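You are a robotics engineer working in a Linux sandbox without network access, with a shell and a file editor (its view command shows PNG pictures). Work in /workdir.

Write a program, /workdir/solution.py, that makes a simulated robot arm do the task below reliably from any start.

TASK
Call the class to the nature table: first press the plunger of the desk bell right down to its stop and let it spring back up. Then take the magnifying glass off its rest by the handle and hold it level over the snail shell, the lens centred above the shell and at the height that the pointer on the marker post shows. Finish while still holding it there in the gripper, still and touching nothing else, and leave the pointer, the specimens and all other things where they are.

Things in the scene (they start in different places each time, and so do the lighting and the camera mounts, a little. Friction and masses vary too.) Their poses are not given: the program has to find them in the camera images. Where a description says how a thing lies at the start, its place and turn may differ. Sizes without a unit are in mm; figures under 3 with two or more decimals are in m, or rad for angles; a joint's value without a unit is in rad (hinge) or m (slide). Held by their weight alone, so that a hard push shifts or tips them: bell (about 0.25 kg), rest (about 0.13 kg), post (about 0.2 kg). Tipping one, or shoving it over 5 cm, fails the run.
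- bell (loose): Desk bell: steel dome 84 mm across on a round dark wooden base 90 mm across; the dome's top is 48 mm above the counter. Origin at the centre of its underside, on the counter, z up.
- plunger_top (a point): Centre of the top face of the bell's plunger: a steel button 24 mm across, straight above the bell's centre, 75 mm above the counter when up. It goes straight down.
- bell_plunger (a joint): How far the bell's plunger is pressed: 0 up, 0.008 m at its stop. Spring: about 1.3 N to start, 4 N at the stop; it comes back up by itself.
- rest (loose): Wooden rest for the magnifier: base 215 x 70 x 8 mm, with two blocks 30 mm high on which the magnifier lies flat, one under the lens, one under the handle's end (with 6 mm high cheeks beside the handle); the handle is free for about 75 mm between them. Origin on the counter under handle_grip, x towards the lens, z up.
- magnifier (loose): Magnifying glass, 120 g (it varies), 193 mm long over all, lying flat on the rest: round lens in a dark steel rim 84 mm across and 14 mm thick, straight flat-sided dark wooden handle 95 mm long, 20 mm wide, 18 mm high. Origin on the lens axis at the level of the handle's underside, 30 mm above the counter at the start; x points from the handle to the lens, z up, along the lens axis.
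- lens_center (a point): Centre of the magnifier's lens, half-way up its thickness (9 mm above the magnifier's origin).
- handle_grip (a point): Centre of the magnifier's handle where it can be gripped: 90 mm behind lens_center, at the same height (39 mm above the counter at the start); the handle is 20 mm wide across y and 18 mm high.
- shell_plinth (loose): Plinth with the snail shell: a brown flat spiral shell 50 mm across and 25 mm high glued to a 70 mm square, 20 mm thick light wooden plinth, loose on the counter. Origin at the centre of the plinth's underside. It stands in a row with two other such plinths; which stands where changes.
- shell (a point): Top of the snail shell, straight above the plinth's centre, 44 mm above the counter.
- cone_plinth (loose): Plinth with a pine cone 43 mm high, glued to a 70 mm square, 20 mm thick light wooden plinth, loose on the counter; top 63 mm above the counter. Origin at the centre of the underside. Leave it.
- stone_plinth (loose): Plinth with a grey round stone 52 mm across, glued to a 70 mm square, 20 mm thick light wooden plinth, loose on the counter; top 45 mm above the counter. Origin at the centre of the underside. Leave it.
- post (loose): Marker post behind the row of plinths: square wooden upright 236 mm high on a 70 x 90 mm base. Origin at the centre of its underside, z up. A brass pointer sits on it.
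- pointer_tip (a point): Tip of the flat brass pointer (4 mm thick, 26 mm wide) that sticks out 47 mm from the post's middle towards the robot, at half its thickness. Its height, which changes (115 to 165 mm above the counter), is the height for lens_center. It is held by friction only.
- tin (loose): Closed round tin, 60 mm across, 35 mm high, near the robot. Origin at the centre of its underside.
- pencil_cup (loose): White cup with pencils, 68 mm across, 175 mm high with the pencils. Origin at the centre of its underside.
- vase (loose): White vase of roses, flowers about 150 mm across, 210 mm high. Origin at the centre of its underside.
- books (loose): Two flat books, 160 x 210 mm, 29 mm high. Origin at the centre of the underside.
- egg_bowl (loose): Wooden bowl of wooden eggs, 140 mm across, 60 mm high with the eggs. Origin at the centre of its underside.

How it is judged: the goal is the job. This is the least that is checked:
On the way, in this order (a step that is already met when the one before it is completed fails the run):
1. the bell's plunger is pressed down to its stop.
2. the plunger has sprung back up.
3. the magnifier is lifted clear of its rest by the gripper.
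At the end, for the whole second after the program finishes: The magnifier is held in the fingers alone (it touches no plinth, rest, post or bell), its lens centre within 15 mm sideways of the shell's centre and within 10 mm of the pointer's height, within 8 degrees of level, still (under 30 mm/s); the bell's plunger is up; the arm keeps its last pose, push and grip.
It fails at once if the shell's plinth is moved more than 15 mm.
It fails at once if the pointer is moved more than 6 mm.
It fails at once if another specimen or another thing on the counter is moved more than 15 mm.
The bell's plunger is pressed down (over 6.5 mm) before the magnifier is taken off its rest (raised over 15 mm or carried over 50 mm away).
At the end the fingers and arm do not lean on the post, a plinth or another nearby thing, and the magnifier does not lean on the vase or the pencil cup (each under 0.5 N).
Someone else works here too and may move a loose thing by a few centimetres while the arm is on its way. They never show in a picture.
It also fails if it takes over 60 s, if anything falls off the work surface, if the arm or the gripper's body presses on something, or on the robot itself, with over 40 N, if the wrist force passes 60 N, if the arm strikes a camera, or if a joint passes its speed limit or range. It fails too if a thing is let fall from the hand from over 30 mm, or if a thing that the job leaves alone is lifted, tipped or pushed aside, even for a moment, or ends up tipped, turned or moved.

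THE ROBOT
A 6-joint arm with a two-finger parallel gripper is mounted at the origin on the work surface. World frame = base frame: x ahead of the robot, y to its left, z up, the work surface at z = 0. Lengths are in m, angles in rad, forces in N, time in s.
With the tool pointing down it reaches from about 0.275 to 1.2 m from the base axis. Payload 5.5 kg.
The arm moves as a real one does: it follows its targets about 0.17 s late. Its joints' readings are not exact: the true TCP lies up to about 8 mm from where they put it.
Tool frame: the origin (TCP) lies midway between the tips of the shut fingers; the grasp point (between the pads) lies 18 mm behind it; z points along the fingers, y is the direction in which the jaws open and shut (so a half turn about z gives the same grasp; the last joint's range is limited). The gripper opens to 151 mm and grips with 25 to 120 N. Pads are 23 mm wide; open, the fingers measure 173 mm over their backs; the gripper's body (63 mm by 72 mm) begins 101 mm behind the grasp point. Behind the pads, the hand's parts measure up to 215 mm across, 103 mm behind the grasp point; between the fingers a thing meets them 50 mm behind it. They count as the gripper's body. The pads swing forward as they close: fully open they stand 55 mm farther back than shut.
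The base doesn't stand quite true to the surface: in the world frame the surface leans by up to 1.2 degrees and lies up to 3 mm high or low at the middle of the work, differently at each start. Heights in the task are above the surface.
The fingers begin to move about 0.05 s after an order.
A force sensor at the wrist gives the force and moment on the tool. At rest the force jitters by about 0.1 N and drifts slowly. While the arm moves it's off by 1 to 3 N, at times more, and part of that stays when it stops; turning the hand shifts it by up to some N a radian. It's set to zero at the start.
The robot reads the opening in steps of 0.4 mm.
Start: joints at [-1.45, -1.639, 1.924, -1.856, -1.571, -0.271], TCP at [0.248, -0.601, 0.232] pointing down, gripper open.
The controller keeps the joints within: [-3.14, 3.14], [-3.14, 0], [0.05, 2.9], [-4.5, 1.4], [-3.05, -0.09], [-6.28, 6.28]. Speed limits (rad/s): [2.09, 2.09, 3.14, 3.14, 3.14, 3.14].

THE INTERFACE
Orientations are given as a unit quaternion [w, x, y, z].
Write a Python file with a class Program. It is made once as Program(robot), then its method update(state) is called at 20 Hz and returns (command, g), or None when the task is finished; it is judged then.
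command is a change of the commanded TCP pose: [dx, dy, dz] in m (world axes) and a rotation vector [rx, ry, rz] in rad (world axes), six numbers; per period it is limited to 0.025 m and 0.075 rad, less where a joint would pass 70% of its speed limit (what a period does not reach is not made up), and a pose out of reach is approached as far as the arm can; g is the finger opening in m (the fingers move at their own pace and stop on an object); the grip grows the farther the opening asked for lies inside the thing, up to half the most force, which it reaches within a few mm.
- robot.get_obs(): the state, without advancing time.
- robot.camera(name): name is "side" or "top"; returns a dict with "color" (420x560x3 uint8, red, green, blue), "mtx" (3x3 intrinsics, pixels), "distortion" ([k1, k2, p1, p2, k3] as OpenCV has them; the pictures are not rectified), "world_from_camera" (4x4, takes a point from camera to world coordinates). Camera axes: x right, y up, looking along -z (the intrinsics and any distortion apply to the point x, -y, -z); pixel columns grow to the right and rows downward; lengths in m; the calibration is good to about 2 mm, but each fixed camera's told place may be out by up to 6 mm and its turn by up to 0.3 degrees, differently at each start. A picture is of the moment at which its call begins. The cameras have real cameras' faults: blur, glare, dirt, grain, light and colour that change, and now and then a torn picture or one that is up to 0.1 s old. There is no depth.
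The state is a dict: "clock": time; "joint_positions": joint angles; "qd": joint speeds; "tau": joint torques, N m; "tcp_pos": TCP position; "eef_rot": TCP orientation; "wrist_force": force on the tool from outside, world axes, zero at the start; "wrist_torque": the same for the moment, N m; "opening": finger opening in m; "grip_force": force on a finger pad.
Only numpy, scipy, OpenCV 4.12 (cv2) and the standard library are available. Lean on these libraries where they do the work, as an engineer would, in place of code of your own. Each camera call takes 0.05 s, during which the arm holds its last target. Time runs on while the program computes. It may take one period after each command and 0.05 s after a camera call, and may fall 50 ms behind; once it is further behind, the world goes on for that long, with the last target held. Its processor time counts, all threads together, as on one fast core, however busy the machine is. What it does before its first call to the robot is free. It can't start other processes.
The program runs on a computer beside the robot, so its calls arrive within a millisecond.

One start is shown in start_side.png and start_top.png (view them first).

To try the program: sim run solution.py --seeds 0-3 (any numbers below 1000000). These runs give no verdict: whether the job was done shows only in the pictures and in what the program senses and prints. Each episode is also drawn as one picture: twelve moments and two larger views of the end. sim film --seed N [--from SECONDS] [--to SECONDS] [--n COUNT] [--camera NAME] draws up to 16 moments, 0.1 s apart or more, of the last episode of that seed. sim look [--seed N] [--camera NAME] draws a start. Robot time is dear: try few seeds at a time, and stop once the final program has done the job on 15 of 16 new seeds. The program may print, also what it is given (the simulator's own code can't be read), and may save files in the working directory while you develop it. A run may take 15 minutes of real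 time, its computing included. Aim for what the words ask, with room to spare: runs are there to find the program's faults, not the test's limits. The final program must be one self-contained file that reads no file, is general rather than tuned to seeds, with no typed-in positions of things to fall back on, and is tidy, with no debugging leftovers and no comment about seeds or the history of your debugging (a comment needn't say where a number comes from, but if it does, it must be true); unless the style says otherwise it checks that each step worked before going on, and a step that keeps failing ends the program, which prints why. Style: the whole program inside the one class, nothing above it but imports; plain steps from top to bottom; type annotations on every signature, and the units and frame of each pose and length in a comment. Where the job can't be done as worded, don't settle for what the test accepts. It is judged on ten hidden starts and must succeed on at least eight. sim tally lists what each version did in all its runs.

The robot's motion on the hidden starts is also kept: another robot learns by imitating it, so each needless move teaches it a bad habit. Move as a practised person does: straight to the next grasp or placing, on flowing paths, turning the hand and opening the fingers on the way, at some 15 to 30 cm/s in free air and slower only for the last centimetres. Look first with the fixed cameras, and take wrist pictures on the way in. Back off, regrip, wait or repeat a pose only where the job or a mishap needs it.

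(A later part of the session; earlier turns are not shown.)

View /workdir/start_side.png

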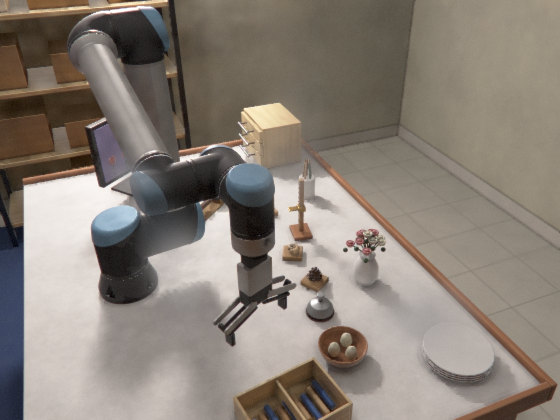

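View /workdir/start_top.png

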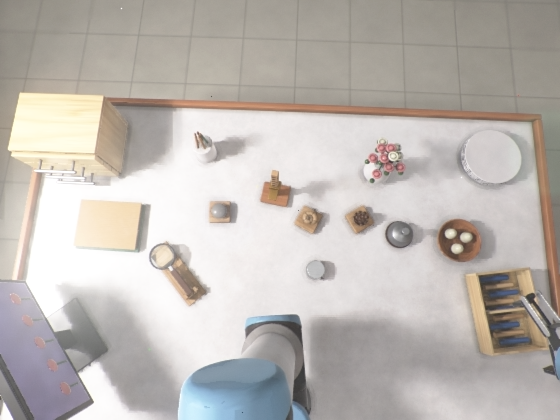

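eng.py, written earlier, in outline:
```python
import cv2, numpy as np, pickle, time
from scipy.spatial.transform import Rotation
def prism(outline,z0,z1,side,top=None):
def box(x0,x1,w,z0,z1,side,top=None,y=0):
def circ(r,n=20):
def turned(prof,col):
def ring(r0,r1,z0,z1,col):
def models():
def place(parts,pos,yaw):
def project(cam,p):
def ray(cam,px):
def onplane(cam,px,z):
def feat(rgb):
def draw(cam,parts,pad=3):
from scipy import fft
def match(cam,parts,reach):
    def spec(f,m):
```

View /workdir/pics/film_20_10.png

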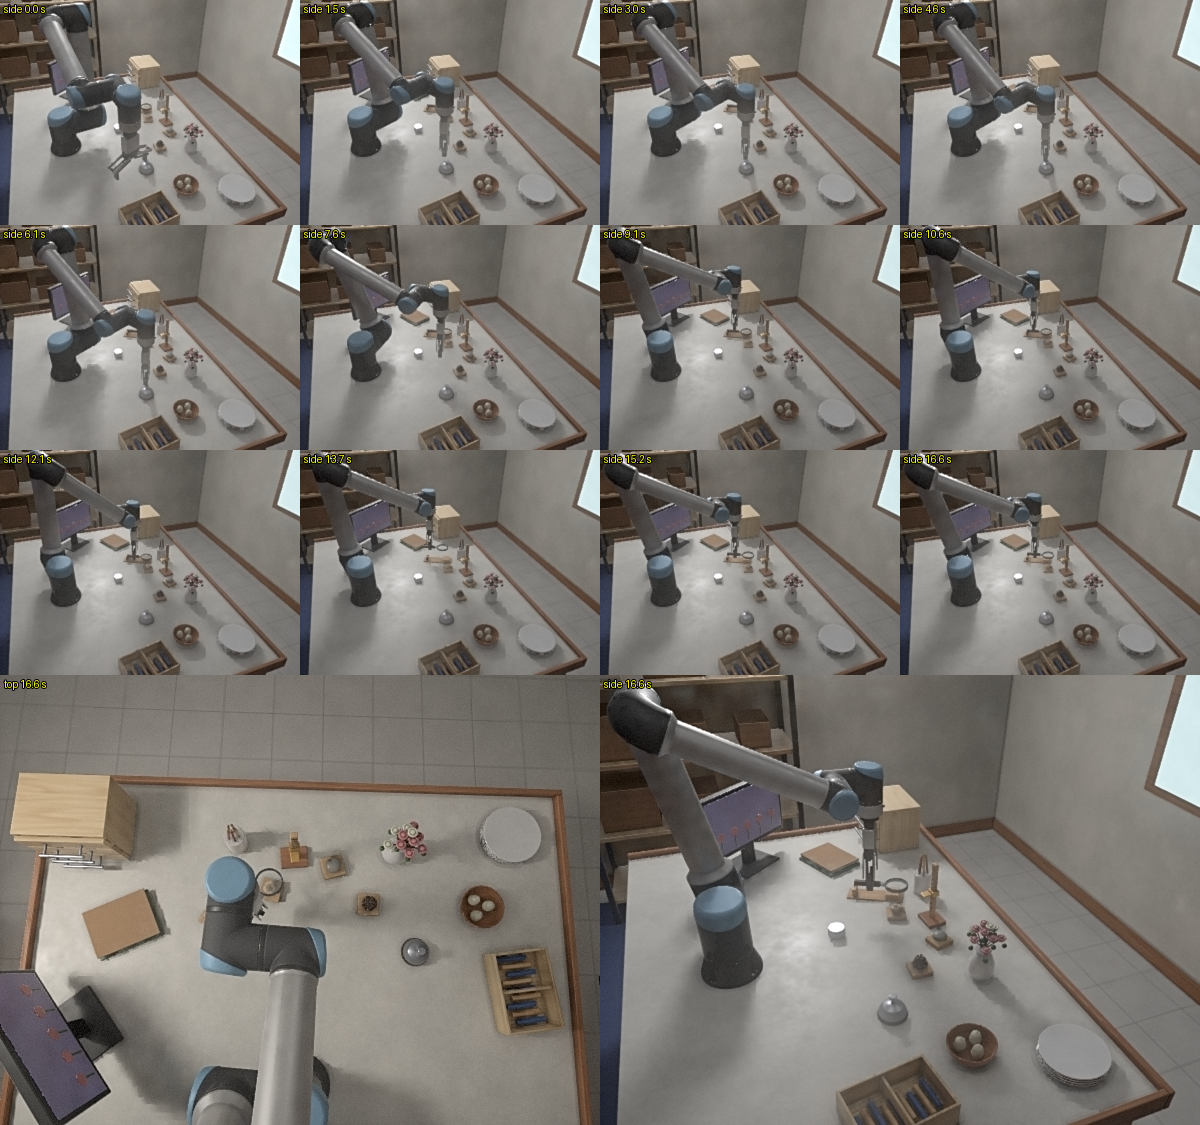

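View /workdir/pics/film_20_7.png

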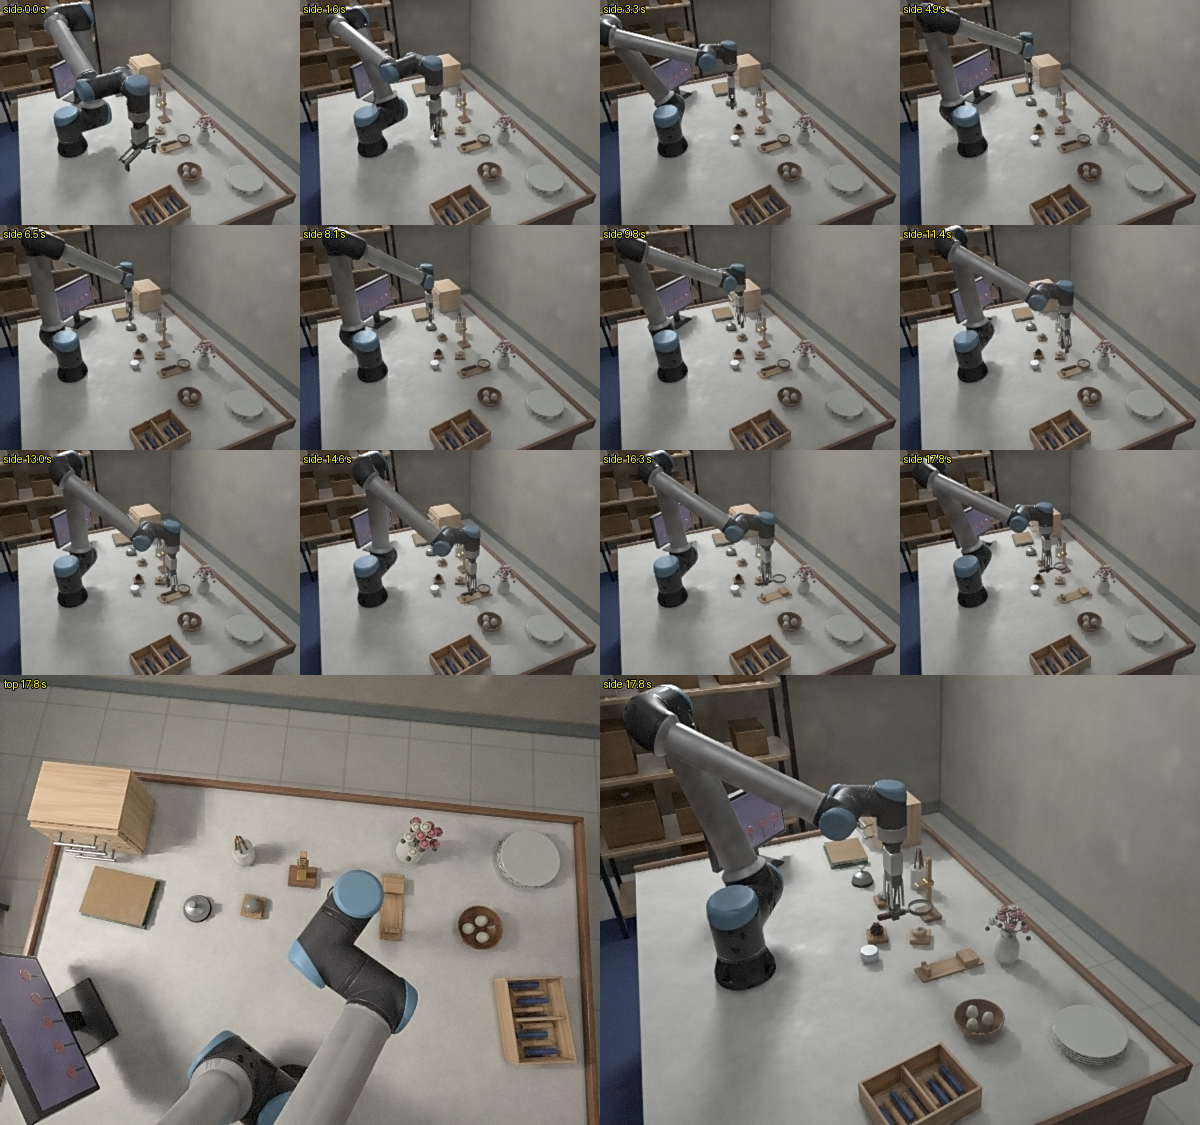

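```bash
cd /workdir; cat > t5.py <<'E'
from eng import *
log,pics=pickle.load(open('data/probe10.pkl','rb'))
R=[]
for ids in ([7,14,16,23,39],[46,55,57,68,76],[4,15,17,24,38],[47,56,58,69,77]):
    r=[]
    for i in ids:
        n,st,cam,tag=pics[i]; u,v=project(cam,st['tcp_pos'])[0]; u=int(u);v=int(v)-(22 if n=='side' else 0)
        im=cv2.resize(cam['color'][v-40:v+40,u-34:u+34,::-1],None,fx=6,fy=6,interpolation=cv2.INTER_CUBIC)
        im=np.clip(im*1.3,0,255).astype(np.uint8)
        p=((project(cam,st['tcp_pos'])[0]-[u-34,v-40]+.5)*6).astype(int); cv2.circle(im,tuple(map(int,p)),3,(0,0,255),-1); r.append(im)
    R.append(np.hstack(r))
cv2.imwrite('pics/z.png',np.vstack(R))
E
python3 t5.py
```

View /workdir/pics/z.png

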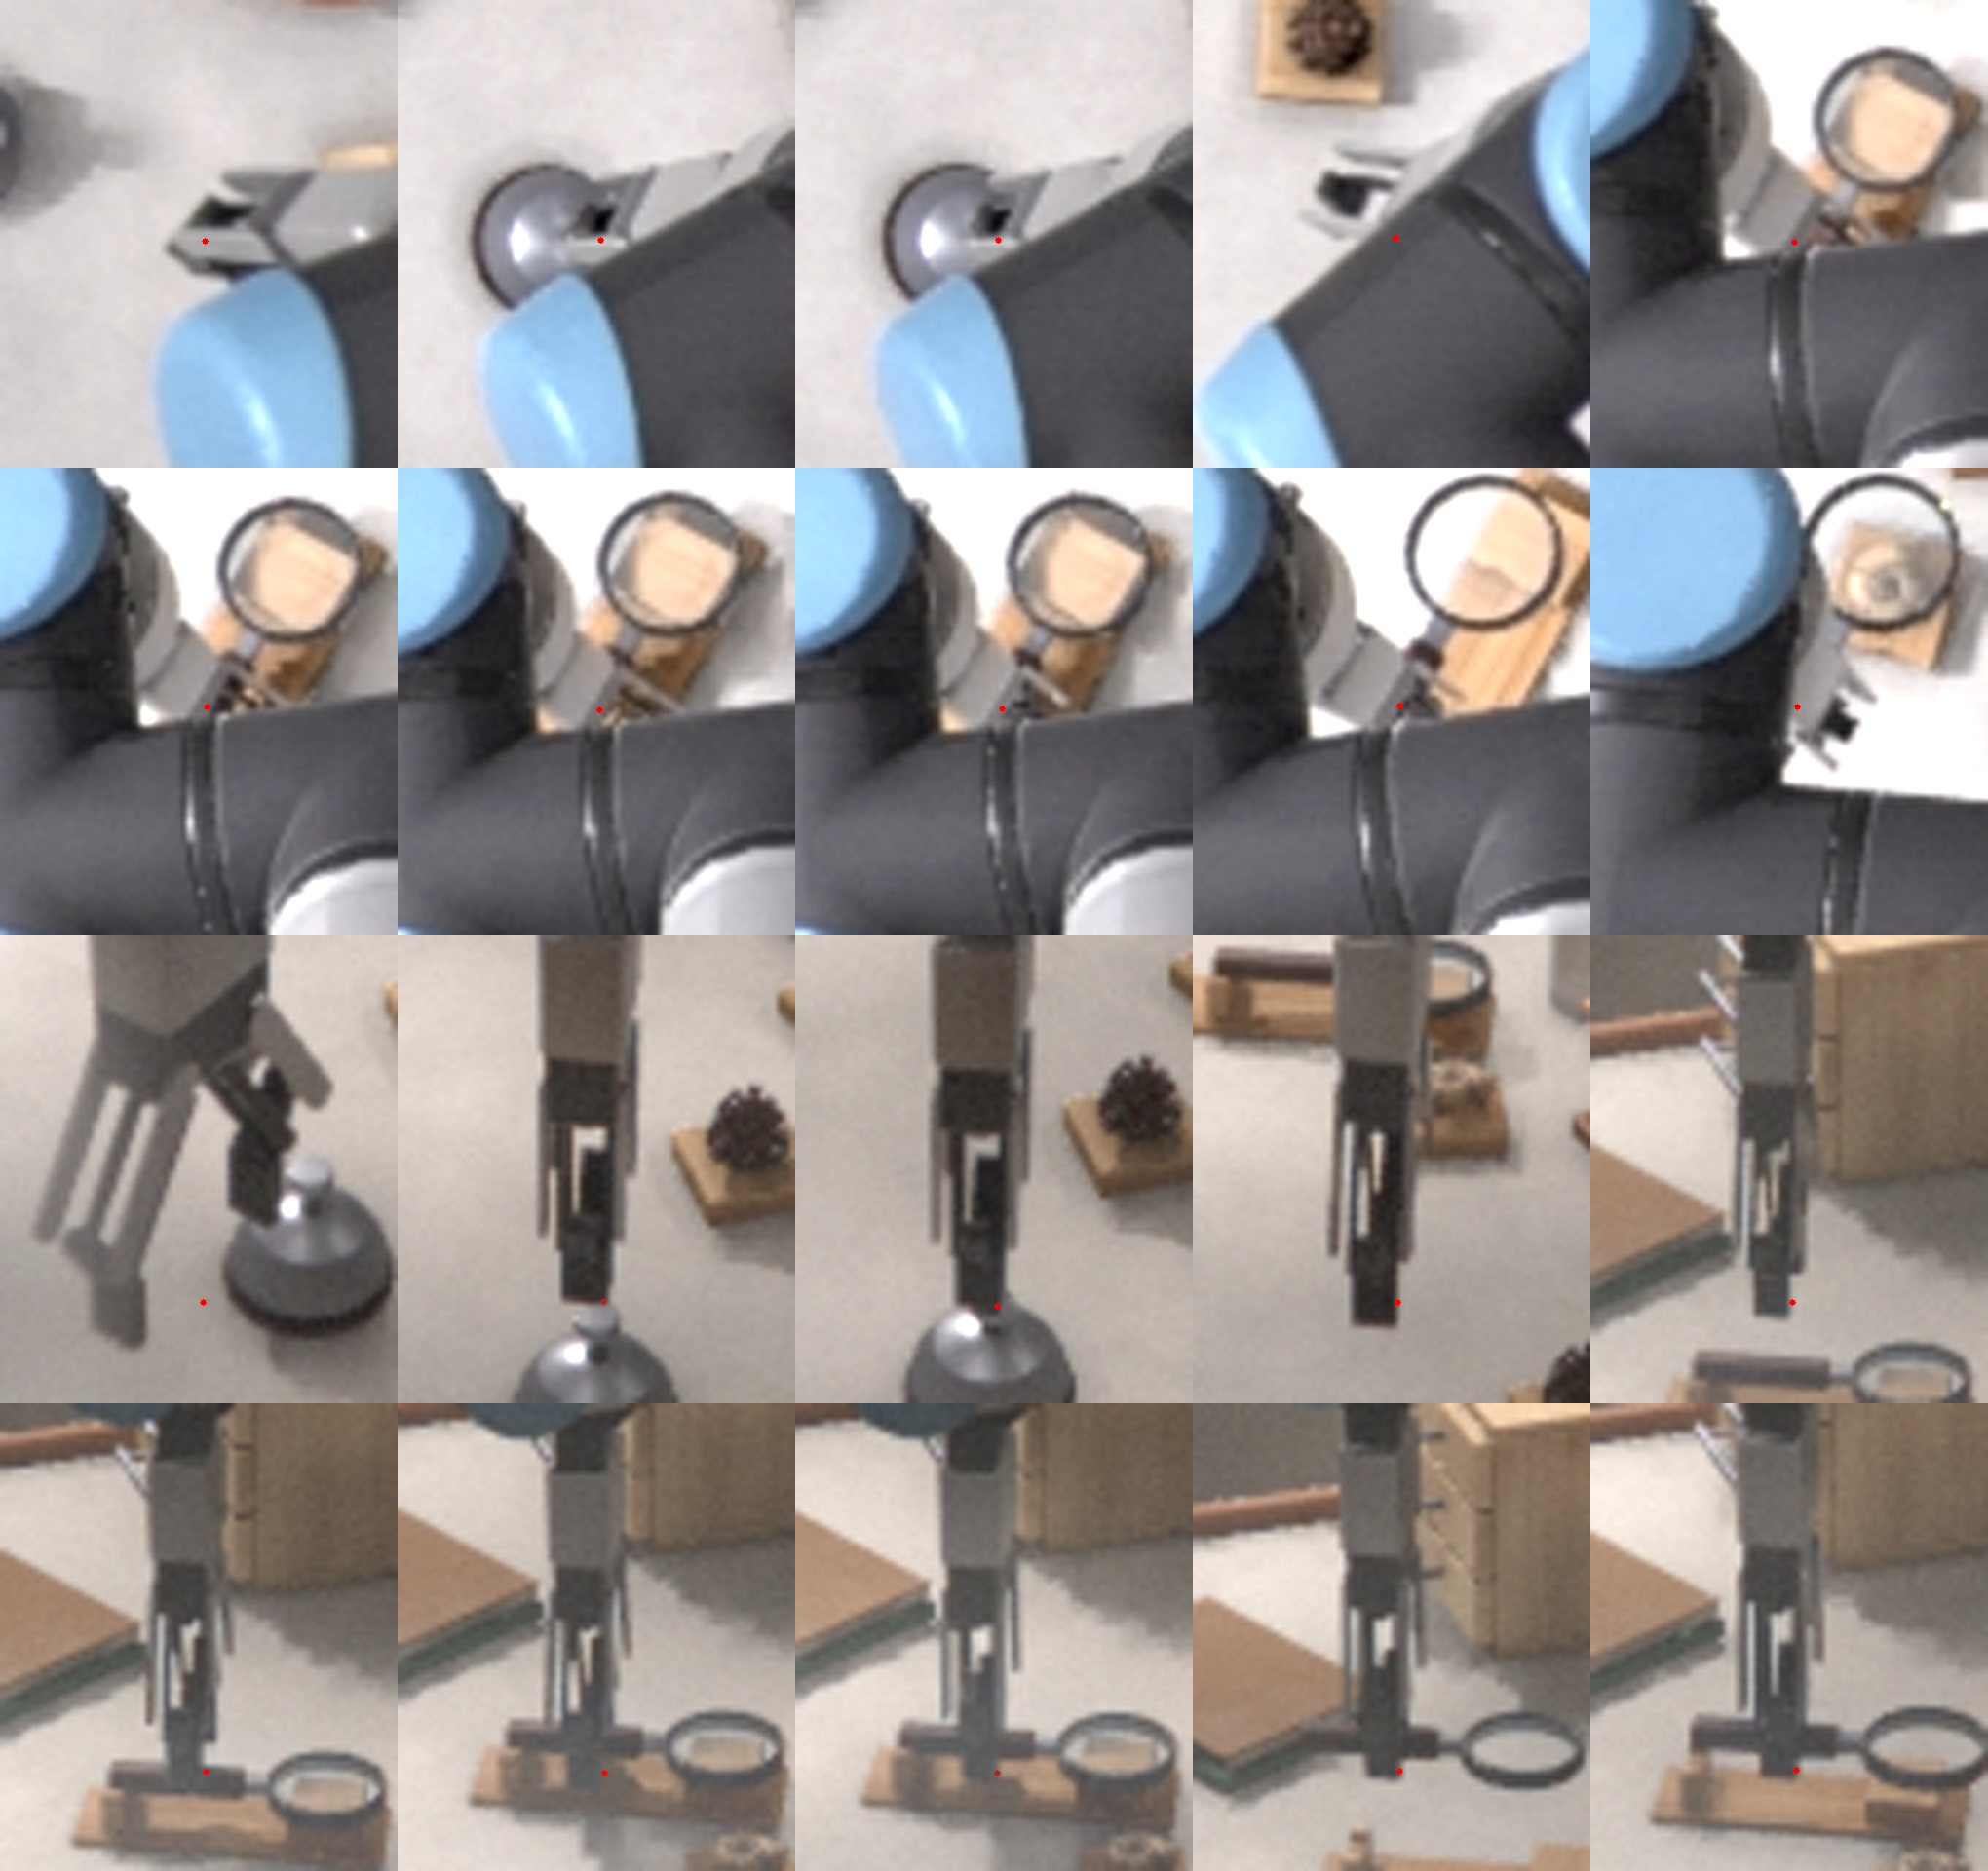

